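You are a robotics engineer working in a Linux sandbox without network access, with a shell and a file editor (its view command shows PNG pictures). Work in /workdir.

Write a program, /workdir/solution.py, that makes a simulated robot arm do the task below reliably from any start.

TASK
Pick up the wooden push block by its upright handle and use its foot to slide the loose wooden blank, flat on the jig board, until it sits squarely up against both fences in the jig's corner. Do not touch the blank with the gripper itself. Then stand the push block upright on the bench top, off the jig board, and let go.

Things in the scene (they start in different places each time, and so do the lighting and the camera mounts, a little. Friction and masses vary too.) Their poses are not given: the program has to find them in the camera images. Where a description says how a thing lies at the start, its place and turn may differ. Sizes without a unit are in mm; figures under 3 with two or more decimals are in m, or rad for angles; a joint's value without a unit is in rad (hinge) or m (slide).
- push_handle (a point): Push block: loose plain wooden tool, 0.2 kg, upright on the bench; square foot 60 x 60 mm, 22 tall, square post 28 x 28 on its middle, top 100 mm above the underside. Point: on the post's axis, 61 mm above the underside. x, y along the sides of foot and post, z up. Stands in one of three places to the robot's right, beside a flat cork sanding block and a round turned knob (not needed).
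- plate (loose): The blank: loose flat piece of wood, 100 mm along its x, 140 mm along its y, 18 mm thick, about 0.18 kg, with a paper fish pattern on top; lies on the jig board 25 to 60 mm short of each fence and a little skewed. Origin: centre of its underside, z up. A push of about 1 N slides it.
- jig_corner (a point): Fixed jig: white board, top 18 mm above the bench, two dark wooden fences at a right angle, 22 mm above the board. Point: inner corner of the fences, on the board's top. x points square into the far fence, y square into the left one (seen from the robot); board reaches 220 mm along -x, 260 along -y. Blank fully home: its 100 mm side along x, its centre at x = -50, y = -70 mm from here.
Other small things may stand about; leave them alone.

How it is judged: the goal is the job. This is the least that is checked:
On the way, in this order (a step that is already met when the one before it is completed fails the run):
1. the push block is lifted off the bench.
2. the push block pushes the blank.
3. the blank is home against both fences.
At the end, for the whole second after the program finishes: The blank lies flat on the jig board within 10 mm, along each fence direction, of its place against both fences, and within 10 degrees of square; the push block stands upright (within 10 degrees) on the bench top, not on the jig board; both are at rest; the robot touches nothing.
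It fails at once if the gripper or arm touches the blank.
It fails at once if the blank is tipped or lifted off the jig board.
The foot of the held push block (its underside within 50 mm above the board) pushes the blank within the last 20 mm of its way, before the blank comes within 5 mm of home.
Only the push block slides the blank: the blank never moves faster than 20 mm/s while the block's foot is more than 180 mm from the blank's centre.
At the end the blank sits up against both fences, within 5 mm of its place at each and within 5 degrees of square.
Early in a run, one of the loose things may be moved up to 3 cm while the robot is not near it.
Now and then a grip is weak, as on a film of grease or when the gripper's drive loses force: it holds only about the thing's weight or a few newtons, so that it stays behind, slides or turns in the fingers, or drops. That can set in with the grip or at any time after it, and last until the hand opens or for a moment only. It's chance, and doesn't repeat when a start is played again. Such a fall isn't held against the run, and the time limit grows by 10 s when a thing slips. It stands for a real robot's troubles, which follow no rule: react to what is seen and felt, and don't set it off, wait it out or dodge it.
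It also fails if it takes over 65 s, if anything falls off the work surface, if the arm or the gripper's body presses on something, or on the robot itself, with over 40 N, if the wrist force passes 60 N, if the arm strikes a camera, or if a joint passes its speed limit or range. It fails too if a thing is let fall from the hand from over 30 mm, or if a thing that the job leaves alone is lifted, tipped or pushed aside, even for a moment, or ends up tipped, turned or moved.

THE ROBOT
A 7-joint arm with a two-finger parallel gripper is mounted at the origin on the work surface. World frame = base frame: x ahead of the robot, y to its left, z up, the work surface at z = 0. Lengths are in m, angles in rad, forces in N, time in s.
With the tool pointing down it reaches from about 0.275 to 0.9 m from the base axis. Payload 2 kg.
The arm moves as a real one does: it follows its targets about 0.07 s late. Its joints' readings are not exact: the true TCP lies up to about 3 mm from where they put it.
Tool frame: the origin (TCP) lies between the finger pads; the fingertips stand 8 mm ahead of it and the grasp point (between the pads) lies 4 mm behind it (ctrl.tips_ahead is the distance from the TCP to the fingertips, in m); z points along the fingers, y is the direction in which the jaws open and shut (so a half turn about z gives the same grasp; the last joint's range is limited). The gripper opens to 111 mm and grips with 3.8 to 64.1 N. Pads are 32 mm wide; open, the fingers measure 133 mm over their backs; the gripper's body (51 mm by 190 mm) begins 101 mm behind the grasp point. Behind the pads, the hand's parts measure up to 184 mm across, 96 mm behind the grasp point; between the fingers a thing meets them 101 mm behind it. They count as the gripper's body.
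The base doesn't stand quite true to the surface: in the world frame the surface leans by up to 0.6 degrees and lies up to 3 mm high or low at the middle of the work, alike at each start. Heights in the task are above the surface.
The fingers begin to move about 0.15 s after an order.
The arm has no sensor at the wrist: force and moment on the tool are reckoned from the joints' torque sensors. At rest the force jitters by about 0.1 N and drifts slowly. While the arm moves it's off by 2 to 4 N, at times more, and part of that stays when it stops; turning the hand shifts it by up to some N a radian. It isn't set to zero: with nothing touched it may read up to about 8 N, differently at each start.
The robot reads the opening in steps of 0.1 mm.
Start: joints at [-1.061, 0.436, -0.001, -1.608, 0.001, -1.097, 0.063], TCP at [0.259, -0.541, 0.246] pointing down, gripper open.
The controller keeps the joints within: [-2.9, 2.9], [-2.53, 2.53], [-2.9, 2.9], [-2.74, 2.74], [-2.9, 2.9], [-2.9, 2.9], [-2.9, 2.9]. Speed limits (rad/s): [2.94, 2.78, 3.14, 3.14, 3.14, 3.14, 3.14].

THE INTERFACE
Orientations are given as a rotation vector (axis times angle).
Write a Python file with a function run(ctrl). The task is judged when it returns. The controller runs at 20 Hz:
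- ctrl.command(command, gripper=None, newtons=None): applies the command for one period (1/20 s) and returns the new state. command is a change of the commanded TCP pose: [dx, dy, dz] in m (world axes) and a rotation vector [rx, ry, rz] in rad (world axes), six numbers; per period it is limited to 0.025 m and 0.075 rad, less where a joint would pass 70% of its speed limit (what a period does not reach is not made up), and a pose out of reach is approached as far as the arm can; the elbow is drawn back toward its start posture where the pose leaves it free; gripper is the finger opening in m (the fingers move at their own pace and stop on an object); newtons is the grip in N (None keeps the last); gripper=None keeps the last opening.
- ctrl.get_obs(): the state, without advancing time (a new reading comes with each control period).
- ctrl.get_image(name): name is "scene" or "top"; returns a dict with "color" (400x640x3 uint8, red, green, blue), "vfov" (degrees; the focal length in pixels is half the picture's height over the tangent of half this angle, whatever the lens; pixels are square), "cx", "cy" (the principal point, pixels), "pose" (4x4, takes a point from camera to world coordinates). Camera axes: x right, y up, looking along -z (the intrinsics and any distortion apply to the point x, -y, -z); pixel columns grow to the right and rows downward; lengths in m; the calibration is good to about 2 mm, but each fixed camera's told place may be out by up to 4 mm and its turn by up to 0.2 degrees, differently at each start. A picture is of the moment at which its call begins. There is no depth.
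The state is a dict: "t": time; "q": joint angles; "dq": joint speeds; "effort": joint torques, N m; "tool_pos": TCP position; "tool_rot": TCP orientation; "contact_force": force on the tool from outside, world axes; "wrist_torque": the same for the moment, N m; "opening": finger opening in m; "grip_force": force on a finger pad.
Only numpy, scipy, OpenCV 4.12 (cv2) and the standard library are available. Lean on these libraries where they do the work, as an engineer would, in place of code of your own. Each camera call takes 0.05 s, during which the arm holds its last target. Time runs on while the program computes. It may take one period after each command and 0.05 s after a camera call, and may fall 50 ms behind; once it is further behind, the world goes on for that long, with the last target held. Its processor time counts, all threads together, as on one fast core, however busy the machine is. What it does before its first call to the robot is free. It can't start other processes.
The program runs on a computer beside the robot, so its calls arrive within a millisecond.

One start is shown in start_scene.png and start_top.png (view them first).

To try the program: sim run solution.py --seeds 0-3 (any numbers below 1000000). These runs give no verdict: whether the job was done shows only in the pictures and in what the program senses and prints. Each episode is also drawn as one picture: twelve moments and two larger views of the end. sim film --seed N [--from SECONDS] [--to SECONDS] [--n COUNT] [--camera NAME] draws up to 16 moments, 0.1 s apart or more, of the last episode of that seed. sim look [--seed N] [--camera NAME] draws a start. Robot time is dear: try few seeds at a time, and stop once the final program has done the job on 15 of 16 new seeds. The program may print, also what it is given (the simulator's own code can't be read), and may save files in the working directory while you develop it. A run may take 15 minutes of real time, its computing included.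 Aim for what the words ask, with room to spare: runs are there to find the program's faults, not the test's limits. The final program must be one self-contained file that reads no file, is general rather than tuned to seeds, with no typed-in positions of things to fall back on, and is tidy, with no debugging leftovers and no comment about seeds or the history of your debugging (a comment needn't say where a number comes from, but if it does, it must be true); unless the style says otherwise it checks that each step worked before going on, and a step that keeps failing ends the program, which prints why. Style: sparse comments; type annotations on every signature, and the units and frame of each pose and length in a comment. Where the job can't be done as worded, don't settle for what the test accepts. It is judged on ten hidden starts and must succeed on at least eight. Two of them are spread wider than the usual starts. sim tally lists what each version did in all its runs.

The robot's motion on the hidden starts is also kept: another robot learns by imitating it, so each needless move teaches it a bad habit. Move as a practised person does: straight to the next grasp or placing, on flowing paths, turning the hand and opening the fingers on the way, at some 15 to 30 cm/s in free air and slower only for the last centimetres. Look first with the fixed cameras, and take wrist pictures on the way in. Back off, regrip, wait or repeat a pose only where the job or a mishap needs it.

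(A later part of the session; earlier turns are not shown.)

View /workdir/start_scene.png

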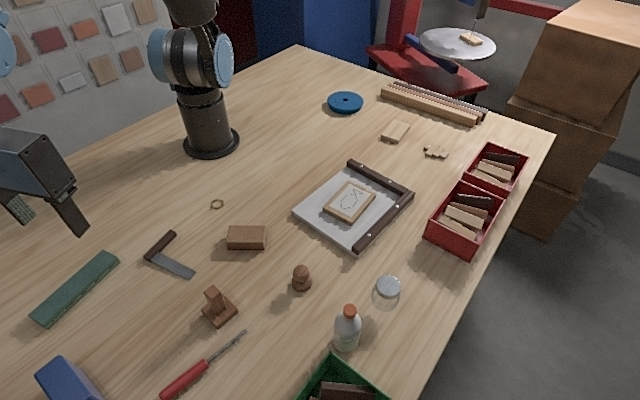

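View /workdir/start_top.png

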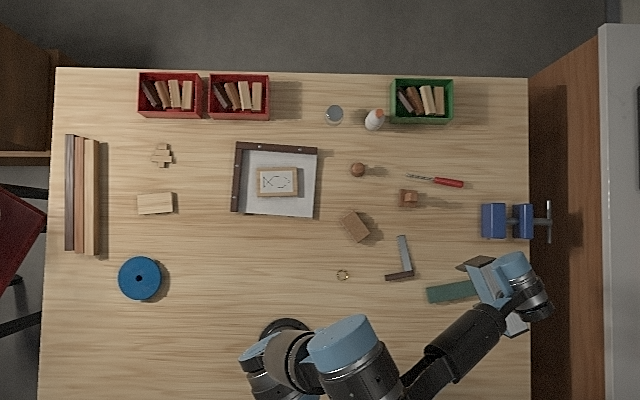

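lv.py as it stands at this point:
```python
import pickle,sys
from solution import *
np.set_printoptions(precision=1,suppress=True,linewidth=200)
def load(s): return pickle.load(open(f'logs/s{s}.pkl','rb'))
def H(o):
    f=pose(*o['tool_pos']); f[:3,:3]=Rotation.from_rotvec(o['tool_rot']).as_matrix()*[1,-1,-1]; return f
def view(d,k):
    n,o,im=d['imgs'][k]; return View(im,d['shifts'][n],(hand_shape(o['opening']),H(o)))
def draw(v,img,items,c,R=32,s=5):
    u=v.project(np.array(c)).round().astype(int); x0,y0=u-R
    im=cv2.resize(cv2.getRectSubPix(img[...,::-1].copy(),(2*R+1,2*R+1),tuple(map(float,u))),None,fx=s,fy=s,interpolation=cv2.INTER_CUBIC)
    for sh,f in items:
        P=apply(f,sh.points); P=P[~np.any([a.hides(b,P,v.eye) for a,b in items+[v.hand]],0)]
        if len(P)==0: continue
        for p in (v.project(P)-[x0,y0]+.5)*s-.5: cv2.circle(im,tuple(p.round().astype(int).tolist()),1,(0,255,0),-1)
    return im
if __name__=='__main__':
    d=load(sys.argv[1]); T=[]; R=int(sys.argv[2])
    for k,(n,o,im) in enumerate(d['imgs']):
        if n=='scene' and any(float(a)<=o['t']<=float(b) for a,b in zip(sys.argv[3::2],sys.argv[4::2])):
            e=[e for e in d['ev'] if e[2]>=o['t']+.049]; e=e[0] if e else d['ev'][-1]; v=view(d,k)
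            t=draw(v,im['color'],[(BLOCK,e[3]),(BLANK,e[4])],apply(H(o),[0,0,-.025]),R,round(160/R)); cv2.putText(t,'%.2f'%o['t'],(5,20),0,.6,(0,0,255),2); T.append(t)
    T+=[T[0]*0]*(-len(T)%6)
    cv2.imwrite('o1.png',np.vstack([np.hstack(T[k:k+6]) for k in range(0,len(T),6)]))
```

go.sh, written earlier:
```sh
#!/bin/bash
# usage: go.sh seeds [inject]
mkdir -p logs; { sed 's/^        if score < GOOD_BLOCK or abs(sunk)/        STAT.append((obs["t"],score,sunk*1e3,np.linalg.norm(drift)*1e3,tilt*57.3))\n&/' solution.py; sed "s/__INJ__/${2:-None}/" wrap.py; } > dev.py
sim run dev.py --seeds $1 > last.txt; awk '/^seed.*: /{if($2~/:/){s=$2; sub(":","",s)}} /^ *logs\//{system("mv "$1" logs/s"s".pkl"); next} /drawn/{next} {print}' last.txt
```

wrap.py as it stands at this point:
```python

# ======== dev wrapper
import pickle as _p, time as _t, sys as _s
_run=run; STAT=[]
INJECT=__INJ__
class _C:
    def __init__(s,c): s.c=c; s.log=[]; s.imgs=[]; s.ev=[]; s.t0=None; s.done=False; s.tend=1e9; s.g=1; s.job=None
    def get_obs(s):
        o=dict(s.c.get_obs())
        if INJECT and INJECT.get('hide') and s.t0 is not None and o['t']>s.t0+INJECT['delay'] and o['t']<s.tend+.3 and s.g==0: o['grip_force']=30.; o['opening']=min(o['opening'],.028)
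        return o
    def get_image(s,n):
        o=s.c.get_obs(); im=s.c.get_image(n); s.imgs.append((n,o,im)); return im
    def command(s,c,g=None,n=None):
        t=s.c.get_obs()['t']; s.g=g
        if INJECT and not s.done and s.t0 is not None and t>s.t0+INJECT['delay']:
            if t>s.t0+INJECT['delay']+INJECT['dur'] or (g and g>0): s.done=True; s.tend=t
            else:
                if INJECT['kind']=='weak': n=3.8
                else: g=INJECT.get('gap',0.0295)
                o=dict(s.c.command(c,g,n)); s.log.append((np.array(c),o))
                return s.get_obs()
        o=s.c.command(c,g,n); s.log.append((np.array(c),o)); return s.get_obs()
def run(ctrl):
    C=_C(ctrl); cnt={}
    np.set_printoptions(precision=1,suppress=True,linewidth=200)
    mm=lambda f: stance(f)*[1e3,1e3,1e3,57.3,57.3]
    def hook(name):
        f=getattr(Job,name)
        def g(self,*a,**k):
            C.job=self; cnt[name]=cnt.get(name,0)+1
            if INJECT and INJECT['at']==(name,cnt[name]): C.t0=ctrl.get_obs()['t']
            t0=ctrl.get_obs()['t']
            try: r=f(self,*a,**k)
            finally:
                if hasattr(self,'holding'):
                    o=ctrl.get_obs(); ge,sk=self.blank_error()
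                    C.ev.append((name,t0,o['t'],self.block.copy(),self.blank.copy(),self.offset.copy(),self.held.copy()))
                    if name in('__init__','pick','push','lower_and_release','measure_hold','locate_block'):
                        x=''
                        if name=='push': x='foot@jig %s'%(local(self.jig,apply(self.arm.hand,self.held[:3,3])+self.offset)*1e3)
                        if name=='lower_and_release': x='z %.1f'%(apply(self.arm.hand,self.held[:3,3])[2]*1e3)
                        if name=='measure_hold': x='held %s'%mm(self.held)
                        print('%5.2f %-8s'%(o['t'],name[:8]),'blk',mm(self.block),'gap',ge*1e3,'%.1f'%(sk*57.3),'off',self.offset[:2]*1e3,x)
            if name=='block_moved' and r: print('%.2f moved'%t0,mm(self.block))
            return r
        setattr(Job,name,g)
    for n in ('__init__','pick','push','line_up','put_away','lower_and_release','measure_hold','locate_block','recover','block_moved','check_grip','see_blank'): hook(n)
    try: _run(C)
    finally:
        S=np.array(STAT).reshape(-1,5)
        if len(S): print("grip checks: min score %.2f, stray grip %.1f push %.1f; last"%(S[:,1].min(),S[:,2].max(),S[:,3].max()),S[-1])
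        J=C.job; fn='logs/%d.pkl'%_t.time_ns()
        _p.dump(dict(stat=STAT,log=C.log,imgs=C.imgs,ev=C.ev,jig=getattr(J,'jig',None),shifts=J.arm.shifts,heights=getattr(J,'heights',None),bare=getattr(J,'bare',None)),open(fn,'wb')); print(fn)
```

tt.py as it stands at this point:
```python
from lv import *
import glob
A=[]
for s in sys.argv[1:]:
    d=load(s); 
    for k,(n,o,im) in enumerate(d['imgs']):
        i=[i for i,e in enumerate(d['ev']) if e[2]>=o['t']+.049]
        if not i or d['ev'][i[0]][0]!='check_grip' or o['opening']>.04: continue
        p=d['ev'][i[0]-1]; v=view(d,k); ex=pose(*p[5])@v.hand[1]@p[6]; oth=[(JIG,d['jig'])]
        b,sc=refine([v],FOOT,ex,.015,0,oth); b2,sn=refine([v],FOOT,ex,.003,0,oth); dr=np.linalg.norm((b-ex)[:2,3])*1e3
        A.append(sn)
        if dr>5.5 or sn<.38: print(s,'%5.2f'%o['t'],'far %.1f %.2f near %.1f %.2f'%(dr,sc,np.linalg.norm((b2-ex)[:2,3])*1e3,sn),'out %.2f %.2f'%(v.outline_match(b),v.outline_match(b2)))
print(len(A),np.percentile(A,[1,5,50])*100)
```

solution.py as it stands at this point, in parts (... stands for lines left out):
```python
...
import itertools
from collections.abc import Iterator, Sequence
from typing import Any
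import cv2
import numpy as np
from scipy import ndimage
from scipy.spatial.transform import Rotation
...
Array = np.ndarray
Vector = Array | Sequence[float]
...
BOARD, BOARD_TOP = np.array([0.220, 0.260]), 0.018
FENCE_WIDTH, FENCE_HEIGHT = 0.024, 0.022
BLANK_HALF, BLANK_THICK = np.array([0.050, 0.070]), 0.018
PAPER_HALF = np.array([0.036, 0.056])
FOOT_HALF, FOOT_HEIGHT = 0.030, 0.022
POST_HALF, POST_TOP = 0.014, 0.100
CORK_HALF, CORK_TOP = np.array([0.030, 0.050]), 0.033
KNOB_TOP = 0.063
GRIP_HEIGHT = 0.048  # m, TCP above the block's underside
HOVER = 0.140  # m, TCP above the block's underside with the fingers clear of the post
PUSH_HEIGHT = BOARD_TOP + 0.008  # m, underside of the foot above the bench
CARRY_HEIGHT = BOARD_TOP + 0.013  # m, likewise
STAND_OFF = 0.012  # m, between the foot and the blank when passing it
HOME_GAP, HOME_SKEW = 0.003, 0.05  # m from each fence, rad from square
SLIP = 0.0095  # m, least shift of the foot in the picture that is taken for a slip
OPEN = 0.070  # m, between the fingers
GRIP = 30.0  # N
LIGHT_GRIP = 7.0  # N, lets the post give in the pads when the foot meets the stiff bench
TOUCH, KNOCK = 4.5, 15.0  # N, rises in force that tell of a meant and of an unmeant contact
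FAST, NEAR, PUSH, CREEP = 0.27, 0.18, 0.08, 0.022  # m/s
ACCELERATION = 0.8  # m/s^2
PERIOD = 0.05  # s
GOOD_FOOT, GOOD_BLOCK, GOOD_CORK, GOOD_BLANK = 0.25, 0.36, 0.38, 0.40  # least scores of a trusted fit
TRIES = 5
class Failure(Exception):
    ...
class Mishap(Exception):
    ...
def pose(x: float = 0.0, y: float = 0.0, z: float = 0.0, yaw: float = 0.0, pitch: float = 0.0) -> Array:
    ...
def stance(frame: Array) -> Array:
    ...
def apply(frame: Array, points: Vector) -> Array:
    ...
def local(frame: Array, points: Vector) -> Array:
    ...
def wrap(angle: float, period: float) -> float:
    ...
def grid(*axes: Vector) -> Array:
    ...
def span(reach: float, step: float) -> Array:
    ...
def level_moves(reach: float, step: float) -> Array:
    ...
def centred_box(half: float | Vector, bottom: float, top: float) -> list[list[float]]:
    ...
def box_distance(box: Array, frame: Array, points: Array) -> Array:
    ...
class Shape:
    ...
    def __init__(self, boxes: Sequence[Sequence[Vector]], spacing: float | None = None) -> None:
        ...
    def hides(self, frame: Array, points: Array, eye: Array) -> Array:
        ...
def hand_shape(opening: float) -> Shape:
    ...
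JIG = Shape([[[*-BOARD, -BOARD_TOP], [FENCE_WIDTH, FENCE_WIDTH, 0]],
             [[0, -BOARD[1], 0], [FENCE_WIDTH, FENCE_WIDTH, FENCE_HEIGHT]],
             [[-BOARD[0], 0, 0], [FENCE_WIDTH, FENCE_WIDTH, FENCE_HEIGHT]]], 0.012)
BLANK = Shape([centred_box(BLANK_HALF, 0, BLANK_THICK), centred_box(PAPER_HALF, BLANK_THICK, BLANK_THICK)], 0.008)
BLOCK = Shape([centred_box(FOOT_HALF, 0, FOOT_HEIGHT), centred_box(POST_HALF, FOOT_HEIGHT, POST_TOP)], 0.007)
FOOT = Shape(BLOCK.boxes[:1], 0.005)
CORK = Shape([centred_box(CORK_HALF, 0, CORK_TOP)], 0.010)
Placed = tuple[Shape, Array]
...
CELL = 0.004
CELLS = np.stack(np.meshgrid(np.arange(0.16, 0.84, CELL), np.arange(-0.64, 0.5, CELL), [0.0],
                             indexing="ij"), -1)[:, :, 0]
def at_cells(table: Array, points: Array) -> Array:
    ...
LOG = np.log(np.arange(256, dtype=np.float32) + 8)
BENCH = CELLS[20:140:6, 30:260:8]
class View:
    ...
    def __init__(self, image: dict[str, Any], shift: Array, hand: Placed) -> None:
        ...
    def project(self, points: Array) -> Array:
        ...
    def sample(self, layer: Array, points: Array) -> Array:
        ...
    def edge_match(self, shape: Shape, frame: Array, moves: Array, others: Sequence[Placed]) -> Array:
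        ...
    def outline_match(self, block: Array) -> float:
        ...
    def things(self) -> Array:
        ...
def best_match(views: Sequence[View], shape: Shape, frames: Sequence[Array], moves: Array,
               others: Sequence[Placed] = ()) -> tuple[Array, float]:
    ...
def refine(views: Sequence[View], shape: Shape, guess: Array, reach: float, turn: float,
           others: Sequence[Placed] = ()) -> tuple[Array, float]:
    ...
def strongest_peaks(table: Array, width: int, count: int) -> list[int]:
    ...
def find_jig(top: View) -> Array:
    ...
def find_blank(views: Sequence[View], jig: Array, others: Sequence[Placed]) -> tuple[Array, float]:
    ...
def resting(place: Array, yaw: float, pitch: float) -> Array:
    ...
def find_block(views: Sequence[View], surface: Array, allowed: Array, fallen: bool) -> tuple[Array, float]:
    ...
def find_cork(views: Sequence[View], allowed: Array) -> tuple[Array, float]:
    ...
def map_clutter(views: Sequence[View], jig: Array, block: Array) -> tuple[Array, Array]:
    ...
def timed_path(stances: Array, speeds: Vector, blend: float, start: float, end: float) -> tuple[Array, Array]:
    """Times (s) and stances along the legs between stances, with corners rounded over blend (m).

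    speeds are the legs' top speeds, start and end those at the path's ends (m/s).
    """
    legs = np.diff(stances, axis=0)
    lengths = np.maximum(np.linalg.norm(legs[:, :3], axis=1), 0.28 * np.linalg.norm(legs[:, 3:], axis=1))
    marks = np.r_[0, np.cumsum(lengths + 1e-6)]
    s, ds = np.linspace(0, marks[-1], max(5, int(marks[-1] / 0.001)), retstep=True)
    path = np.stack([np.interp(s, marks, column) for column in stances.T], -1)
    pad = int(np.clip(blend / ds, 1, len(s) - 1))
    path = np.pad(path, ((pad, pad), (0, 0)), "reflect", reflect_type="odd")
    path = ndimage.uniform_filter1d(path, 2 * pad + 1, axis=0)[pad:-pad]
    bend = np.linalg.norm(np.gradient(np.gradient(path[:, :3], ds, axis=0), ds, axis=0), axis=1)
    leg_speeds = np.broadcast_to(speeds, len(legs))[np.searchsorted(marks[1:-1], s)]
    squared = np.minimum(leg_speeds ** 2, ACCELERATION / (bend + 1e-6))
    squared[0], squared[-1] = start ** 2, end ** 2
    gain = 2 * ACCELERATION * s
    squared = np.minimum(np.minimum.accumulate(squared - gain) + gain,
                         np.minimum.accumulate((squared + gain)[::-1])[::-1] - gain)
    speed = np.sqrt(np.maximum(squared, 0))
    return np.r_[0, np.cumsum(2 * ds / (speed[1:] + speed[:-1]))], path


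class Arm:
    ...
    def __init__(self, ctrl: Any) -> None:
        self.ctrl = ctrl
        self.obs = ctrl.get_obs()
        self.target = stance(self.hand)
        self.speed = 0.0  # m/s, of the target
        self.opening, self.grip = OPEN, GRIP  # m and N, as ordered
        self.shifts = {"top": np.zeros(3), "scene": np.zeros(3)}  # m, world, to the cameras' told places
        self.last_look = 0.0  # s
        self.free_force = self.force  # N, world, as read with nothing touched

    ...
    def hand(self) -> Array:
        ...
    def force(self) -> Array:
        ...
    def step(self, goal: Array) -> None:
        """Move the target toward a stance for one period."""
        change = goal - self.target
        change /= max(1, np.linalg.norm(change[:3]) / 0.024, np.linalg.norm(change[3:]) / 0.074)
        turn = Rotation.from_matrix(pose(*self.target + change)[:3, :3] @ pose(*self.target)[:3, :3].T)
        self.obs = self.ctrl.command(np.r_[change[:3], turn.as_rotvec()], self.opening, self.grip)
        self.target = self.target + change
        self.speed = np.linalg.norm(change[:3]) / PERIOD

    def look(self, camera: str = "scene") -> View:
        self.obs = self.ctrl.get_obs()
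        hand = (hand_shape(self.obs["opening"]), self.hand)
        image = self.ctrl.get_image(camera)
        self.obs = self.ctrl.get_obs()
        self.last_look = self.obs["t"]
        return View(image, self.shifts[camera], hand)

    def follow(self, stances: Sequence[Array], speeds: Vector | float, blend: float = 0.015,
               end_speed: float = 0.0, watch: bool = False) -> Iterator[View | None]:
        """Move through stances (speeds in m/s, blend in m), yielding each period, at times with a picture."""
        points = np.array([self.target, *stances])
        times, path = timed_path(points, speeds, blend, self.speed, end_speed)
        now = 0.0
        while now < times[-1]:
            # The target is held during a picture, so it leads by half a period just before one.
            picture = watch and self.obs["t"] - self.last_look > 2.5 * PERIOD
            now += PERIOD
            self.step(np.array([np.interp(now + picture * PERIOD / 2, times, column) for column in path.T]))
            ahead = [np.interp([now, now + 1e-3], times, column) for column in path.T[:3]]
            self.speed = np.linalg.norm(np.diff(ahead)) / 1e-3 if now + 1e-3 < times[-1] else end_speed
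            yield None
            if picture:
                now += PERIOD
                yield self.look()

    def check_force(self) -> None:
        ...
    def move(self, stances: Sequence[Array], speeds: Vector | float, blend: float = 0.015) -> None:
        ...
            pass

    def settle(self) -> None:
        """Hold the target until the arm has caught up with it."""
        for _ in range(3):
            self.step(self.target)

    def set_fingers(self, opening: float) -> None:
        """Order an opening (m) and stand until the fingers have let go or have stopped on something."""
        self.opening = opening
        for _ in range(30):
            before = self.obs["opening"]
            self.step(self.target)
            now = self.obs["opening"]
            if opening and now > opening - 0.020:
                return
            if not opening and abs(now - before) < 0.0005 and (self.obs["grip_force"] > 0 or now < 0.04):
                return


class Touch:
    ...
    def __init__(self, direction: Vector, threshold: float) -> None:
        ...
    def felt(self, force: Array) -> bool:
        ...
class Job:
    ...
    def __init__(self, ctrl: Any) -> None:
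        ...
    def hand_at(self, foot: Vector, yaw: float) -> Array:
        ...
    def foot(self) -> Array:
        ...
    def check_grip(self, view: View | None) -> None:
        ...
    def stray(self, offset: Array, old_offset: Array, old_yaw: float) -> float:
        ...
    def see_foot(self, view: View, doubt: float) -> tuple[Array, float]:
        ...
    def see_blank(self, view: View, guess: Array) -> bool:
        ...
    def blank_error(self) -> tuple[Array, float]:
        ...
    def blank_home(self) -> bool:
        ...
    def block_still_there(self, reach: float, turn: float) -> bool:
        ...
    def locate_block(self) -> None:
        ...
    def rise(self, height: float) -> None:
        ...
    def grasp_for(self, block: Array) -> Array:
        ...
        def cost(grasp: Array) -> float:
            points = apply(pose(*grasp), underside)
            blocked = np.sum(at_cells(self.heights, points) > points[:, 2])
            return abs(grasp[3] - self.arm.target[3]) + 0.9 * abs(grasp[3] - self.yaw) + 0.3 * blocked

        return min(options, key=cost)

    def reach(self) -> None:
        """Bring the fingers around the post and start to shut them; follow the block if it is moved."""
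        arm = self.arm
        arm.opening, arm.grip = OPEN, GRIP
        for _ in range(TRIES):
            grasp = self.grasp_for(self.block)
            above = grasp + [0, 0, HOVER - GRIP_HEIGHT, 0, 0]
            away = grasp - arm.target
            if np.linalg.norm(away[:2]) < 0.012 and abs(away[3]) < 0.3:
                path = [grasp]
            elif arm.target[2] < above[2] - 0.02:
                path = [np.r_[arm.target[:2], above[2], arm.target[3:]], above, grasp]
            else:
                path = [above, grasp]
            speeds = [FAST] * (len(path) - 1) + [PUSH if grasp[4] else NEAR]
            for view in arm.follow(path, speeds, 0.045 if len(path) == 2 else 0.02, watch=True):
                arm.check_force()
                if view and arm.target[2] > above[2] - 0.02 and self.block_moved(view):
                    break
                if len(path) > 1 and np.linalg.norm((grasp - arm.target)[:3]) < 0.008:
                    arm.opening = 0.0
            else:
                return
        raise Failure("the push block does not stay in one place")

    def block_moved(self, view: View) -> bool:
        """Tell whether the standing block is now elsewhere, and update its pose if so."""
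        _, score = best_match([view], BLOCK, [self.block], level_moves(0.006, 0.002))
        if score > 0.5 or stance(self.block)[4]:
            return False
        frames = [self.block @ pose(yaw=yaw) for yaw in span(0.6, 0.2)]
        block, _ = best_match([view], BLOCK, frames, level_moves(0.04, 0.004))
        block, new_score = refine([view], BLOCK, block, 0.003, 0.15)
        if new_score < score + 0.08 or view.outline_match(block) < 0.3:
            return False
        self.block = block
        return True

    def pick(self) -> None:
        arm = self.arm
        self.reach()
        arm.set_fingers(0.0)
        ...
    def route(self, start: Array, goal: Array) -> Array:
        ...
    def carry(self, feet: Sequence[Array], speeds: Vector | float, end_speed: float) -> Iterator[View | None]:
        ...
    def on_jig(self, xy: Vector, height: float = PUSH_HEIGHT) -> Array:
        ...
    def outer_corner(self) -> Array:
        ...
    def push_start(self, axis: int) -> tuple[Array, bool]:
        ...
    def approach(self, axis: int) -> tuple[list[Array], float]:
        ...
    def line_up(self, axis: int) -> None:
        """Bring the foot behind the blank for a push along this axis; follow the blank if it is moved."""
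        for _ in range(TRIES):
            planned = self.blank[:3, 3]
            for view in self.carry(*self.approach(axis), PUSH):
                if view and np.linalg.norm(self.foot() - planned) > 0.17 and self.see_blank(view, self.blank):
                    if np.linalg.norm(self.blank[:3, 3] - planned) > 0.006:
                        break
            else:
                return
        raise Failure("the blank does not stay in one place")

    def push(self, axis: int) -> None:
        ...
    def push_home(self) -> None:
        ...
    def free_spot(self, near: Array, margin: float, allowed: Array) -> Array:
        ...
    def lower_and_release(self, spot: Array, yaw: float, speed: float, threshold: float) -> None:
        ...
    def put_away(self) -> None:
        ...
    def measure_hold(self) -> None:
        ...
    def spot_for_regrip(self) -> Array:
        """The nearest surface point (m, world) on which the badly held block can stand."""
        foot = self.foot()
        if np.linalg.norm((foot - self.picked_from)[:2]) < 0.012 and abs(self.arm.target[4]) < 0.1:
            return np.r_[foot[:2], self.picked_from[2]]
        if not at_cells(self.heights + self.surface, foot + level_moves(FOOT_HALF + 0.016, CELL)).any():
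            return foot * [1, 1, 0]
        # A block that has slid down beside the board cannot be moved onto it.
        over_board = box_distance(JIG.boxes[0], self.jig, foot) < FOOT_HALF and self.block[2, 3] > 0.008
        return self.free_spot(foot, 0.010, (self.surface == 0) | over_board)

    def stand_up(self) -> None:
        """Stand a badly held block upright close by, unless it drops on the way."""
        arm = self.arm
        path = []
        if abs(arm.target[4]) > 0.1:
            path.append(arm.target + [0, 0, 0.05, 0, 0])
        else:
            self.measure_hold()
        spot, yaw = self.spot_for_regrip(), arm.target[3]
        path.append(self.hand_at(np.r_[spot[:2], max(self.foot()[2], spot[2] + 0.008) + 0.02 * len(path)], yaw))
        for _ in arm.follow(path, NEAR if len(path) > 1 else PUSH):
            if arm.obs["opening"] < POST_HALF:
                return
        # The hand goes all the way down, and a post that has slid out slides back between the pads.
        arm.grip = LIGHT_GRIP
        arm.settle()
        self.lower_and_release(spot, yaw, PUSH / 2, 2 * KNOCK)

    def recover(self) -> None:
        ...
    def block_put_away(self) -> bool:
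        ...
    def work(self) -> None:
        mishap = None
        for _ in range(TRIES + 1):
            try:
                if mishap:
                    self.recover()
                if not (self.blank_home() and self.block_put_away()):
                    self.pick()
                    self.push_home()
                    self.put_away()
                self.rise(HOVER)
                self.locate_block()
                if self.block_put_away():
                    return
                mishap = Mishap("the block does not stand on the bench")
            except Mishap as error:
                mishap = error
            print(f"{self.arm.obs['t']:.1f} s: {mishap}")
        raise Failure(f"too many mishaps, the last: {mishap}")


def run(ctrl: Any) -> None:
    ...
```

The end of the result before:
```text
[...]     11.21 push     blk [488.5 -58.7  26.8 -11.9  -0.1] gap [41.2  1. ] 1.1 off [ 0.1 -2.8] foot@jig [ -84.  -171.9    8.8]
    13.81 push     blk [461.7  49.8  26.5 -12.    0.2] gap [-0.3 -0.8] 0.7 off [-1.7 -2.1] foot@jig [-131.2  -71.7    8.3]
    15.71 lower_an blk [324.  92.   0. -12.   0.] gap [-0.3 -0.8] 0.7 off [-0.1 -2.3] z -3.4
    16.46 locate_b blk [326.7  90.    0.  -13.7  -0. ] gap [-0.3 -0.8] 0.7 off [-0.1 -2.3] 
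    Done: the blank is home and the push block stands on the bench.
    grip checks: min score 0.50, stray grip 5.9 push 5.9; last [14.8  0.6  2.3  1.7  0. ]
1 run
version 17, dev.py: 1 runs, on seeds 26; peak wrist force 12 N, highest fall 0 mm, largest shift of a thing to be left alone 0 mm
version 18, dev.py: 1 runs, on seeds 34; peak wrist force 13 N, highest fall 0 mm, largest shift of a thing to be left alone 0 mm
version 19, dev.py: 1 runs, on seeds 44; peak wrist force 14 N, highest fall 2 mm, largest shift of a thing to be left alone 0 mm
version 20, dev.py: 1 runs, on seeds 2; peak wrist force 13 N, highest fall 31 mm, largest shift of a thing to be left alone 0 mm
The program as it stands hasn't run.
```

```bash
cd /workdir; python3 - <<'E'
s=open('solution.py').read()
a="""        over_board = box_distance(JIG.boxes[0], self.jig, foot) < FOOT_HALF and self.block[2, 3] > 0.008
"""
assert a in s
s=s.replace(a,"""        over_board = box_distance(JIG.boxes[0], self.jig, foot) < FOOT_HALF * (self.block[2, 3] > 0.008)
""")
open('solution.py','w').write(s)
w=open('wrap.py').read()
w=w.replace("""            if t>s.t0+INJECT['delay']+INJECT['dur']""","""            if INJECT['kind']=='topple':
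                s.done=True; ax=Rotation.from_rotvec(s.c.get_obs()['tool_rot']).as_matrix()[:,1]*INJECT['sign']
                for k,cc,gg in ((6,[0]*6,0),(20,[0,0,0,*(ax*.05)],0),(14,[0]*6,.07),(10,[0,0,.006,0,0,0],.07),(20,[0,0,0,*(-ax*.05)],0),(10,[0,0,-.006,0,0,0],0)):
                    for _ in range(k): s.c.command(cc,gg,30.)
            elif t>s.t0+INJECT['delay']+INJECT['dur']""")
open('wrap.py','w').write(w)
E
./go.sh 41 "dict(at=('line_up',1),delay=1.1,dur=0,kind='topple',sign=1)"
./go.sh 22 "dict(at=('line_up',1),delay=1.1,dur=0,kind='topple',sign=-1)"; sim film --seed 41 --from 7 --to 19 --n 16
```

```text
seed 41: ran (34.4 s, 0.95 s of it while the program computed)
  peaks (forces smoothed over 0.04 s; joint_speed as a share of its limit): {'wrist_N': 11.96, 'joint_speed': 0.69}
  printed:
     0.33 __init__ blk [ 453.  -281.7    0.    30.4   -0. ] gap [28.6 45.5] 2.8 off [0. 0.] 
     2.73 pick     blk [ 447.7 -281.7    0.   -59.7   -0.1] gap [30.2 44.9] 3.1 off [-5.   0.3] 
     7.93 push     blk [ 504.6 -166.9   31.2  -34.4   -0. ] gap [30.2 44.9] 3.1 off [-4.2  1.3] foot@jig [-177.2 -395.4   15.7]
    7.9 s: the grip gave way
    10.12 locate_b blk [ 543.2 -130.3   33.8  158.4  101.4] gap [30.2 44.9] 3.1 off [-4.2  1.3] 
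    12.88 pick     blk [ 543.2 -130.3   33.8  158.4  101.4] gap [29.9 45. ] 3.1 off [0. 0.] 
    12.9 s: the block has to be stood up first
    18.38 lower_an blk [ 543.2 -130.3    0.   -21.7    0. ] gap [29.9 45. ] 3.1 off [0. 0.] z -2.7
    18.62 locate_b blk [ 538.5 -127.9    0.   -34.4   -0. ] gap [29.9 45. ] 3.1 off [0. 0.] 
    20.88 pick     blk [ 544.4 -126.9    0.2  -34.1    4.8] gap [29.9 45. ] 3.1 off [ 3.  -2.7] 
    20.9 s: the grip gave way
    21.15 measure_ blk [ 556.5 -138.5   15.2  -34.1  -18.2] gap [29.8 44.6] 2.4 off [ 3.  -2.7] held [ 18.7   0.  -44.2  -0.  -22.9]
    23.65 lower_an blk [ 556.9 -141.1    0.   -34.4    0. ] gap [29.8 44.6] 2.4 off [ 3.  -2.7] z -2.7
    23.90 locate_b blk [ 545.6 -131.8    0.   -35.2   -0. ] gap [29.8 44.6] 2.4 off [ 3.  -2.7] 
    25.25 pick     blk [ 534.6 -123.4    0.2  -35.     4.8] gap [30.2 44.9] 3.1 off [-13.7   4.3] 
    28.05 push     blk [601.8 139.8  31.    9.5   4.8] gap [29.  -2.6] -0.4 off [-10.2   1.4] foot@jig [ -73.  -167.3   13. ]
    30.20 push     blk [528.6 230.   29.6   9.5   5.1] gap [ 0.4 -2.7] 1.1 off [-9.   1.5] foot@jig [-130.6  -65.8   11.6]
    32.30 lower_an blk [388.  196.    0.    9.3   0. ] gap [ 0.4 -2.7] 1.1 off [-9.6  2.2] z -2.8
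    33.05 locate_b blk [391.3 196.3   0.   16.9  -0. ] gap [ 0.4 -2.7] 1.1 off [-9.6  2.2] 
    Done: the blank is home and the push block stands on the bench.
    grip checks: min score 0.44, stray grip 5.9 push 4.0; last [31.2  0.5  4.4  1.3  0. ]
1 run
seed 22: ran (29.09 s, 0.84 s of it while the program computed)
  peaks (forces smoothed over 0.04 s; joint_speed as a share of its limit): {'wrist_N': 13.6, 'joint_speed': 0.62}
  printed:
     0.34 __init__ blk [ 412. -351.    0.   38.   -0.] gap [46.8 22.5] 9.5 off [0. 0.] 
     2.49 pick     blk [ 408.1 -350.7    0.   -52.    -0.1] gap [45.9 23.9] 9.9 off [-4.   0.7] 
     7.69 push     blk [ 452.9 -233.6   31.6  -30.1   -0. ] gap [45.9 23.9] 9.9 off [-4.5  0.4] foot@jig [-160.6 -377.6   14.4]
    7.7 s: the grip gave way
     9.89 locate_b blk [ 466.8 -154.7   33.8  -17.4  101.4] gap [45.9 23.9] 9.9 off [-4.5  0.4] 
    12.64 pick     blk [ 466.8 -154.7   33.8  -17.4  101.4] gap [45.9 23.9] 9.9 off [0. 0.] 
    12.6 s: the block has to be stood up first
    18.14 lower_an blk [ 466.8 -154.7    0.   -17.4    0. ] gap [45.9 23.9] 9.9 off [0. 0.] z -7.9
    18.39 locate_b blk [ 465.2 -156.7    0.   -21.7   -0. ] gap [45.9 23.9] 9.9 off [0. 0.] 
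    20.54 pick     blk [ 465.2 -159.6    0.   -21.5   -1.3] gap [45.9 23.9] 9.9 off [-1.3 -2.3] 
    22.74 push     blk [528.5  47.2  26.5   4.4  -1.2] gap [39.5 -1.2] 0.0 off [-2.2 -2.1] foot@jig [ -93.8 -167.7    8.6]
    25.14 push     blk [483.4 142.9  26.1   4.5  -0.9] gap [ 0.  -1.2] 0.0 off [-2.  -2.2] foot@jig [-130.5  -68.     8.1]
    27.04 lower_an blk [340.  128.    0.    4.4   0. ] gap [ 0.  -1.2] 0.0 off [-1.8 -2.2] z -3.6
    27.79 locate_b blk [349.  123.7   0.   25.6  -0. ] gap [ 0.  -1.2] 0.0 off [-1.8 -2.2] 
    Done: the blank is home and the push block stands on the bench.
    grip checks: min score 0.39, stray grip 2.4 push 3.4; last [26.1  0.5  0.3  0.3  0. ]
1 run
picture: /workdir/pics/part_1_41.png
```

```bash
cd /workdir; cat > tb.py <<'E'
from lv import *
mm=lambda f: stance(f)[[0,1,3]]*[1e3,1e3,57.3]
for s in sys.argv[1:]:
    d=load(s); B=d['ev'][0][3]; tp=[e for e in d['ev'] if e[0]=='pick'][0][2]
    for k,(n,o,im) in enumerate(d['imgs']):
        if n!='scene' or o['t']>tp or o['tool_pos'][2]<.10: continue
        v=view(d,k); b0,s0=best_match([v],BLOCK,[B],level_moves(.006,.002))
        b,_=best_match([v],BLOCK,[B@pose(yaw=y) for y in span(.6,.2)],level_moves(.04,.004)); b,s1=refine([v],BLOCK,b,.003,.15)
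        print(s,'%.2f'%o['t'],'dist %3.0f'%(np.linalg.norm(o['tool_pos']-B[:3,3])*1e3),'%.2f %.2f'%(s0,s1),mm(b)-mm(B),'out %.2f %.2f'%(v.outline_match(b0),v.outline_match(b)))
E
python3 tb.py 33 8 9 2 10 11
```

View /workdir/pics/part_1_41.png

```text
33 0.05 dist 501 0.51 0.51 [ 0.7 -1.   0. ] out 0.73 0.73
33 0.42 dist 500 0.52 0.54 [0.7 0.  0.8] out 0.73 0.73
33 0.67 dist 470 0.53 0.54 [ 1.  -0.3  0.8] out 0.72 0.72
33 0.92 dist 405 0.53 0.55 [ 0.7 -0.3  2.5] out 0.72 0.72
33 1.17 dist 343 0.53 0.54 [ 1.3 -1.3  0. ] out 0.71 0.72
33 1.42 dist 283 0.53 0.54 [ 0.7 -1.   0. ] out 0.70 0.73
33 1.67 dist 227 0.53 0.54 [ 0.7 -0.3  2.5] out 0.69 0.73
33 1.92 dist 178 0.53 0.55 [ 1.  -0.3  1.7] out 0.70 0.73
33 2.17 dist 143 0.26 0.55 [ 2.  15.3 -0.8] out 0.26 0.72
33 2.42 dist 125 0.26 0.55 [ 2.7 15.3 -0.8] out 0.32 0.75
8 0.05 dist 504 0.51 0.51 [ 2.  -0.3  0. ] out 0.72 0.72
8 0.39 dist 503 0.52 0.53 [ 2.  -1.   1.7] out 0.73 0.73
8 0.64 dist 473 0.51 0.52 [ 2.3 -1.   1.7] out 0.73 0.74
8 0.89 dist 409 0.51 0.52 [ 2.  -1.   1.7] out 0.72 0.73
8 1.14 dist 347 0.52 0.52 [ 2.  -1.   1.7] out 0.72 0.72
8 1.39 dist 286 0.29 0.53 [16.7  2.   0. ] out 0.50 0.72
8 1.64 dist 237 0.29 0.52 [17.7  2.   0.8] out 0.50 0.73
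8 1.89 dist 187 0.28 0.51 [16.7  2.   1.7] out 0.51 0.73
8 2.14 dist 151 0.29 0.53 [17.3  2.   0. ] out 0.51 0.73
8 2.39 dist 122 0.33 0.53 [17.  2.  0.] out 0.53 0.74
9 0.05 dist 383 0.60 0.60 [-0.3  0.   0. ] out 0.67 0.67
9 0.41 dist 383 0.60 0.60 [-0.7  0.3  0. ] out 0.67 0.67
9 0.66 dist 354 0.59 0.60 [-1.   0.3  0. ] out 0.68 0.67
9 0.91 dist 292 0.59 0.60 [-0.7  0.7  0.8] out 0.67 0.66
9 1.16 dist 235 0.59 0.59 [-1.   0.3  0. ] out 0.67 0.66
9 1.41 dist 184 0.28 0.57 [18.3  8.3 -0.8] out 0.12 0.56
9 1.66 dist 152 0.28 0.58 [18.7  8.   0. ] out 0.09 0.56
9 1.91 dist 123 0.27 0.58 [18.3  8.  -0.8] out 0.12 0.55
2 0.05 dist 385 0.61 0.63 [-0.7  0.3  0.8] out 0.69 0.69
2 0.42 dist 385 0.62 0.63 [-0.7  0.3  0.8] out 0.68 0.68
2 0.67 dist 356 0.61 0.62 [-0.7  0.7  0.8] out 0.68 0.70
2 0.92 dist 294 0.61 0.63 [-1.3  0.3  1.7] out 0.69 0.69
2 1.17 dist 236 0.61 0.63 [-1.7  0.3  1.7] out 0.67 0.69
2 1.42 dist 185 0.30 0.63 [13.7 11.   0.8] out 0.28 0.65
2 1.67 dist 152 0.29 0.64 [13.7 11.3  1.7] out 0.27 0.65
2 1.92 dist 123 0.30 0.62 [13.3 10.7  0. ] out 0.27 0.64
10 0.05 dist 413 0.45 0.47 [ 0.7  0.7 -5.1] out 0.54 0.54
10 0.41 dist 413 0.46 0.48 [ 0.7  0.3 -5.1] out 0.54 0.54
10 0.66 dist 383 0.44 0.47 [ 0.3  0.7 -5.1] out 0.54 0.53
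10 0.91 dist 320 0.45 0.47 [ 0.3  0.7 -5.1] out 0.53 0.52
10 1.16 dist 262 0.46 0.47 [ 1.  -0.3 -5.1] out 0.54 0.54
10 1.41 dist 208 0.47 0.48 [ 1.  -0.3 -5.1] out 0.56 0.55
10 1.66 dist 162 0.46 0.48 [ 0.7 -0.3 -5.1] out 0.55 0.55
10 1.91 dist 127 0.48 0.50 [ 1.3 -0.3 -4.2] out 0.53 0.54
11 0.05 dist 470 0.64 0.65 [-0.7  0.3 -1.7] out 0.74 0.74
11 0.41 dist 469 0.66 0.66 [-0.3  0.3 -0.8] out 0.74 0.74
11 0.66 dist 440 0.65 0.66 [-0.7  0.3 -0.8] out 0.73 0.74
11 0.91 dist 376 0.66 0.66 [-0.3  0.7 -0.8] out 0.73 0.73
11 1.16 dist 314 0.66 0.66 [-0.3  0.3 -0.8] out 0.74 0.74
11 1.41 dist 256 0.66 0.66 [-0.7  0.7 -0.8] out 0.74 0.74
11 1.66 dist 202 0.66 0.66 [-0.3  0.3 -0.8] out 0.71 0.71
11 1.91 dist 159 0.65 0.65 [-0.3  0.3 -0.8] out 0.72 0.72
11 2.16 dist 127 0.63 0.64 [ 0.3  0.7 -0.8] out 0.66 0.66
```

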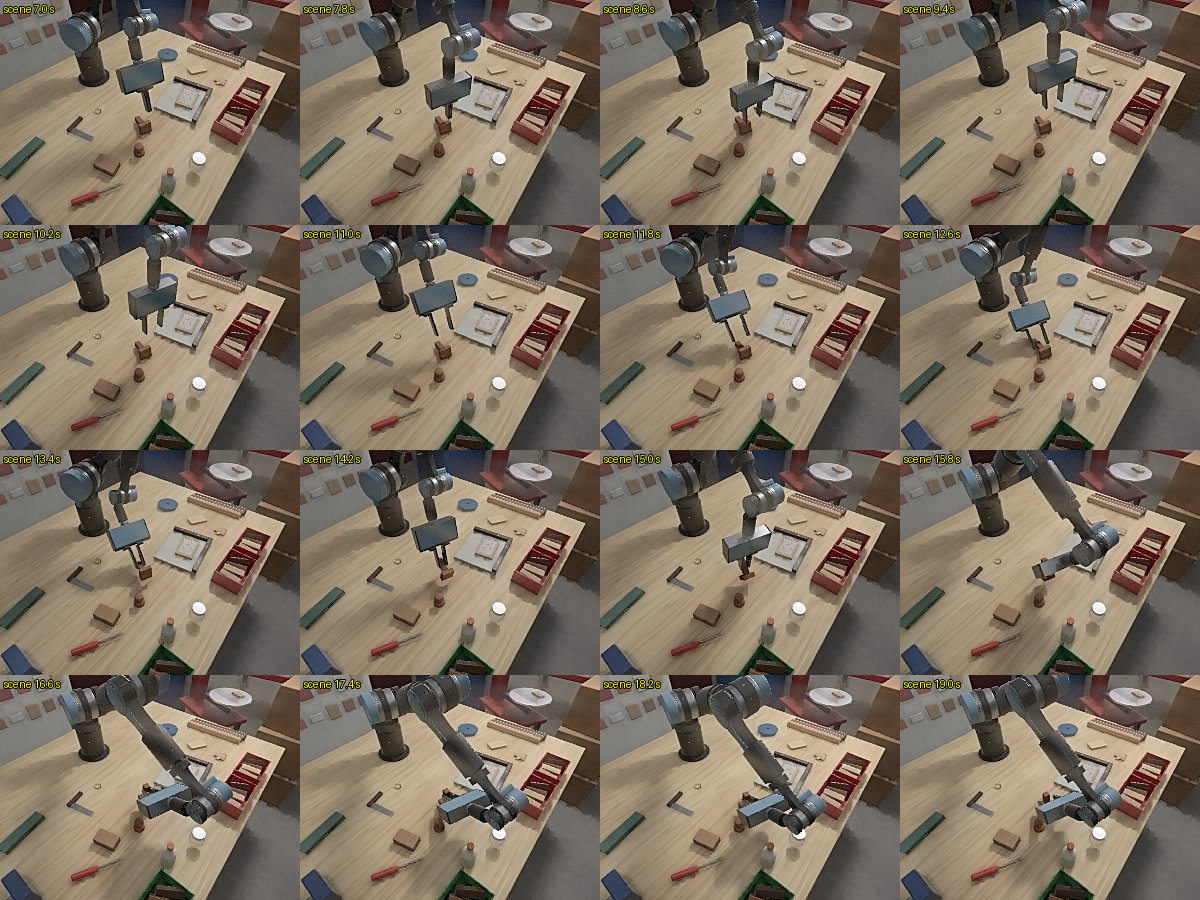

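```bash
cd /workdir; python3 - <<'E'
s=open('solution.py').read()
def rep(a,b):
    global s
    assert s.count(a)==1,(s.count(a),a); s=s.replace(a,b)
rep("""        turn = Rotation.from_matrix(pose(*self.target + change)[:3, :3] @ pose(*self.target)[:3, :3].T)
        self.obs = self.ctrl.command(np.r_[change[:3], turn.as_rotvec()], self.opening, self.grip)
        self.target = self.target + change
""","""        self.target = self.target + change
        before, self.attitude = self.attitude, pose(*self.target)[:3, :3]
        turn = Rotation.from_matrix(self.attitude @ before.T).as_rotvec()
        self.obs = self.ctrl.command(np.r_[change[:3], turn], self.opening, self.grip)
""")
rep("""        self.target = stance(self.hand)
""","""        self.target, self.attitude = stance(self.hand), self.hand[:3, :3]  # as ordered
""")
rep("    def set_fingers(",'''    def make_up(self) -> None:
        """Make up what the controller has cut from a large swing of the wrist."""
        self.settle()
        self.settle()
        goal, reached = self.target, stance(self.hand)
        reached[3] = goal[3] + wrap(reached[3] - goal[3], 2 * np.pi)
        if np.abs(reached - goal)[:3].max() > 0.005 or np.abs(reached - goal)[3:].max() > 0.015:
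            self.target, self.attitude = reached, self.hand[:3, :3]
            self.move([goal], PUSH)

    def set_fingers(''')
rep("0.28 * np.linalg.norm(legs[:, 3:], axis=1))","np.linalg.norm(legs[:, 3:] * [0.28, 0.3], axis=1))".replace("np.linalg.norm(legs[:, 3:] * [0.28, 0.3], axis=1))","0.28 * np.linalg.norm(legs[:, 3:], axis=1))"))
a=s.index("    def reach("); b=s.index("    def block_moved")
s=s[:a]+'''    def reach(self) -> None:
        """Bring the fingers around the post and start to shut them; follow the block if it is moved."""
        arm = self.arm
        arm.opening, arm.grip = OPEN, GRIP
        for _ in range(TRIES):
            grasp = self.grasp_for(self.block)
            above = grasp + [0, 0, HOVER - GRIP_HEIGHT, 0, 0]
            away = grasp - arm.target
            if np.linalg.norm(away[:2]) < 0.012 and np.abs(away[3:]).max() < 0.3:
                path = [grasp]
            elif arm.target[2] < above[2] - 0.03:
                path = [np.r_[arm.target[:2], above[2], arm.target[3:]], above, grasp]
            else:
                path = [above, grasp]
            if abs(away[4]) > 0.3:
                arm.move(path[:-1], NEAR)
                arm.make_up()
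                path = [grasp]
            speeds = [FAST] * (len(path) - 1) + [PUSH if grasp[4] else NEAR]
            blend = 0.045 if len(path) == 2 and np.linalg.norm(away[:2]) > 0.06 else 0.015
            watching = len(path) > 1
            for view in arm.follow(path, speeds, blend, watch=True):
                arm.check_force()
                # The last look comes while the fingertips are still above the post.
                last_chance = np.linalg.norm((grasp - arm.target)[:3]) < HOVER - GRIP_HEIGHT - 0.004
                if watching and view and self.block_moved(view):
                    break
                if last_chance and view:
                    watching = False
                arm.look_soon = last_chance and watching
                if len(path) > 1 and np.linalg.norm((grasp - arm.target)[:3]) < 0.008:
                    arm.opening = 0.0
            else:
                return
        raise Failure("the push block does not stay in one place")

'''+s[b:]
rep("""        self.last_look = 0.0  # s
""","""        self.last_look, self.look_soon = 0.0, False  # s; whether a picture is wanted out of turn
""")
rep("""        self.last_look = self.obs["t"]
""","""        self.last_look, self.look_soon = self.obs["t"], False
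""")
rep("""picture = watch and self.obs["t"] - self.last_look > 2.5 * PERIOD""","""picture = watch and (self.look_soon or self.obs["t"] - self.last_look > 2.5 * PERIOD)""")
rep("planned) > 0.17","planned) > 0.15")
rep("""        # The hand goes all the way down""","""        if abs(arm.target[4]) > 0.1:
            arm.make_up()
        # The hand goes all the way down""")
rep("""                self.rise(HOVER)
                self.locate_block()
""","""                self.rise(HOVER)
                if not self.block_still_there(0.006, 0.0):
                    self.locate_block()
""")
open('solution.py','w').write(s)
E
./go.sh 41 "dict(at=('line_up',1),delay=1.1,dur=0,kind='topple',sign=1)"; ./go.sh 100-105; sim tally | tail -3
```

```text
seed 41: ran (32.23 s, 0.78 s of it while the program computed)
  peaks (forces smoothed over 0.04 s; joint_speed as a share of its limit): {'wrist_N': 12.77, 'joint_speed': 0.68}
  printed:
     0.33 __init__ blk [ 453.  -281.7    0.    30.4   -0. ] gap [28.6 45.5] 2.8 off [0. 0.] 
     2.73 pick     blk [ 447.9 -281.9    0.   -59.7   -0.1] gap [30.2 44.9] 3.1 off [-5.   0.3] 
     7.93 push     blk [ 503.6 -167.4   31.2  -34.6   -0. ] gap [30.2 44.9] 3.1 off [-4.8  1.4] foot@jig [-178.1 -395.7   15.7]
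    7.9 s: the grip gave way
    10.08 locate_b blk [ 542.8 -130.6   33.8  158.4  101.4] gap [30.2 44.9] 3.1 off [-4.8  1.4] 
    13.88 pick     blk [ 542.8 -130.6   33.8  158.4  101.4] gap [30.2 44.9] 3.1 off [0. 0.] 
    13.9 s: the block has to be stood up first
    19.68 lower_an blk [ 542.8 -130.6    0.   -21.7    0. ] gap [30.2 44.9] 3.1 off [0. 0.] z -7.3
    19.93 locate_b blk [ 532.5 -129.3    0.   -23.4   -0. ] gap [30.2 44.9] 3.1 off [0. 0.] 
    23.63 pick     blk [ 531.1 -128.     0.   -23.3   -0.1] gap [30.2 44.9] 3.1 off [-1.7  1.7] 
    26.18 push     blk [597.5 138.8  26.9   9.2  -0.1] gap [28.9 -3.2] -0.0 off [-1.8  3. ] foot@jig [ -77.6 -167.8    8.9]
    28.23 push     blk [530.2 231.   26.3   9.2  -0. ] gap [ 0.  -2.5] -0.7 off [1.  4.5] foot@jig [-130.5  -66.2    7.7]
    30.18 lower_an blk [388.  196.    0.    9.3   0. ] gap [ 0.  -2.5] -0.7 off [-1.1  4.6] z -4.3
    Done: the blank is home and the push block stands on the bench.
    grip checks: min score 0.47, stray grip 3.1 push 4.4; last [29.2  0.5  1.4  3.1  0. ]
1 run
seed 100: ran (12.07 s, 0.23 s of it while the program computed)
  peaks (forces smoothed over 0.04 s; joint_speed as a share of its limit): {'wrist_N': 12.51, 'joint_speed': 0.23}
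  printed:
     0.33 __init__ blk [ 478.3 -247.7    0.    70.9   -0. ] gap [28.  38.6] 11.5 off [0. 0.] 
     2.92 pick     blk [ 477.4 -253.7    0.   -19.1   -0.2] gap [27.1 38.1] 11.5 off [-1.3 -5.3] 
     5.92 push     blk [527.  175.7  26.7 -12.9   0. ] gap [24.  0.] -0.7 off [ 0.8 -3.7] foot@jig [ -73.7 -167.8    8.7]
     8.07 push     blk [490.2 283.   25.6 -13.    0.1] gap [0.  0.4] 0.7 off [ 0.4 -3.1] foot@jig [-133.7  -70.2    7.6]
    10.03 lower_an blk [352.  312.    0.  -12.9   0. ] gap [0.  0.4] 0.7 off [ 3.1 -3. ] z -5.2
    Done: the blank is home and the push block stands on the bench.
    grip checks: min score 0.48, stray grip 7.5 push 5.7; last [9.1 0.5 4.1 4.  0. ]
seed 101: ran (12.93 s, 0.28 s of it while the program computed)
  peaks (forces smoothed over 0.04 s; joint_speed as a share of its limit): {'wrist_N': 12.67, 'joint_speed': 0.24}
  printed:
     0.33 __init__ blk [ 549.  -207.7    0.    24.2   -0. ] gap [49.2 26.4] -3.5 off [0. 0.] 
     3.18 pick     blk [ 549.  -207.6    0.   -65.8   -0.1] gap [49.2 26.7] -3.5 off [0.  0.7] 
     6.18 push     blk [550.   67.2  26.9   2.5  -0.1] gap [49.5  0. ] -1.1 off [-1.2 -0.6] foot@jig [ -97.8 -168.5    9. ]
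     8.88 push     blk [513.2 161.5  26.6   2.5   0.2] gap [-0.3  0. ] 0.4 off [-2.  -1.5] foot@jig [-130.6  -71.7    8.3]
    10.83 lower_an blk [368.  164.    0.    2.6   0. ] gap [-0.3  0. ] 0.4 off [-1.9 -1.8] z -4.5
    Done: the blank is home and the push block stands on the bench.
    grip checks: min score 0.46, stray grip 4.8 push 4.8; last [9.9 0.5 0.5 0.3 0. ]
seed 102: ran (11.77 s, 0.23 s of it while the program computed)
  peaks (forces smoothed over 0.04 s; joint_speed as a share of its limit): {'wrist_N': 13.36, 'joint_speed': 0.26}
  printed:
     0.33 __init__ blk [ 402.  -183.     0.    78.8   -0. ] gap [35.8 43.4] 2.0 off [0. 0.] 
    1.73 moved [ 379.3 -184.7    0.    78.8   -0. ]
     2.98 pick     blk [ 379.5 -184.2    0.   -11.3   -0.2] gap [35.5 43.7] 2.0 off [-0.3  1.3] 
     5.47 push     blk [480.4  78.7  26.8  -5.9  -0.1] gap [33.3 -1.6] -1.1 off [ 0.7 -0.1] foot@jig [ -82.2 -170.1    8.9]
     7.88 push     blk [441.9 186.5  26.3  -5.8   0.2] gap [-0.6  1.1] 0.7 off [-0.3  0.9] foot@jig [-130.8  -67.2    8.2]
     9.72 lower_an blk [300.  220.    0.   -5.9   0. ] gap [-0.6  1.1] 0.7 off [0.4 0.6] z -2.2
    Done: the blank is home and the push block stands on the bench.
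    grip checks: min score 0.50, stray grip 3.2 push 3.3; last [8.9 0.6 1.8 2.1 0. ]
seed 103: ran (13.92 s, 0.23 s of it while the program computed)
  peaks (forces smoothed over 0.04 s; joint_speed as a share of its limit): {'wrist_N': 12.63, 'joint_speed': 0.29}
  printed:
     0.33 __init__ blk [ 437.3 -471.3    0.     9.6   -0. ] gap [28.2 53.9] 4.9 off [0. 0.] 
    1.48 moved [ 423.7 -479.7    0.    14.6   -0. ]
     2.98 pick     blk [ 422.6 -476.     0.    14.7   -0.1] gap [27.8 53.6] 4.9 off [-1.  4.] 
     7.28 push     blk [574.2  85.9  27.2  10.1  -0.1] gap [27.4 -1.3] -0.7 off [-2.1  1. ] foot@jig [ -76.8 -165.1    9.2]
     9.62 push     blk [508.  171.8  26.5  10.2   0.3] gap [-0.  -3.3] 0.4 off [1.4 0.7] foot@jig [-127.3  -68.5    8.3]
    11.82 lower_an blk [332.  128.    0.   10.1   0. ] gap [-0.  -3.3] 0.4 off [-0.5  0.4] z -6.4
    Done: the blank is home and the push block stands on the bench.
    grip checks: min score 0.42, stray grip 7.1 push 6.7; last [10.9  0.5  2.9  1.6  0. ]
seed 104: ran (12.28 s, 0.23 s of it while the program computed)
  peaks (forces smoothed over 0.04 s; joint_speed as a share of its limit): {'wrist_N': 14.21, 'joint_speed': 0.27}
  printed:
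     0.33 __init__ blk [ 510.7 -294.     0.     3.4   -0. ] gap [46.  31.8] -2.3 off [0. 0.] 
     2.83 pick     blk [ 510.2 -294.4    0.     3.4   -0.1] gap [46.5 32.6] -2.0 off [-0.3  0.3] 
     5.68 push     blk [469.3  12.6  26.8 -10.9  -0.1] gap [45.5  0. ] -0.7 off [-0.2 -1.9] foot@jig [ -93.5 -168.1    8.9]
     8.23 push     blk [450.3 116.9  26.6 -10.7   0.2] gap [-1.2 -0.9] 0.0 off [ 0.8 -1.9] foot@jig [-131.2  -70.4    8.3]
    10.23 lower_an blk [308.  140.    0.  -10.8   0. ] gap [-1.2 -0.9] 0.0 off [ 1.1 -2.6] z -5.7
    Done: the blank is home and the push block stands on the bench.
    grip checks: min score 0.46, stray grip 6.5 push 6.0; last [9.2 0.5 2.8 0.6 0. ]
seed 105: ran (12.97 s, 0.23 s of it while the program computed)
  peaks (forces smoothed over 0.04 s; joint_speed as a share of its limit): {'wrist_N': 13.28, 'joint_speed': 0.28}
  printed:
     0.33 __init__ blk [ 606.  -294.3    0.    19.1   -0. ] gap [47.  50.7] 1.5 off [0. 0.] 
    1.48 moved [ 619.7 -272.     0.    16.6   -0. ]
     3.23 pick     blk [ 621.  -271.9    0.   -73.5   -0.1] gap [46.  51.7] 2.2 off [1.7 0.7] 
     6.42 push     blk [527.1  25.5  26.7  -0.   -0. ] gap [46.  0.] 1.5 off [-1.7  2.6] foot@jig [ -98.  -168.6    8.7]
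     8.93 push     blk [492.4 122.6  26.2   0.    0.2] gap [-0.  -0.7] 0.4 off [-2.2  2.2] foot@jig [-131.8  -71.5    8.3]
    10.93 lower_an blk [348. 124.   0.   0.   0.] gap [-0.  -0.7] 0.4 off [-1.1  2.6] z -5.6
    Done: the blank is home and the push block stands on the bench.
    grip checks: min score 0.46, stray grip 4.6 push 4.6; last [9.9 0.5 3.6 1.  0. ]
6 run
version 23, dev.py: 1 runs, on seeds 41; peak wrist force 13 N, highest fall 12 mm, largest shift of a thing to be left alone 0 mm
version 24, dev.py: 6 runs, on seeds 100-105; peak wrist force 14 N, highest fall 0 mm, largest shift of a thing to be left alone 0 mm
The program as it stands hasn't run.
```

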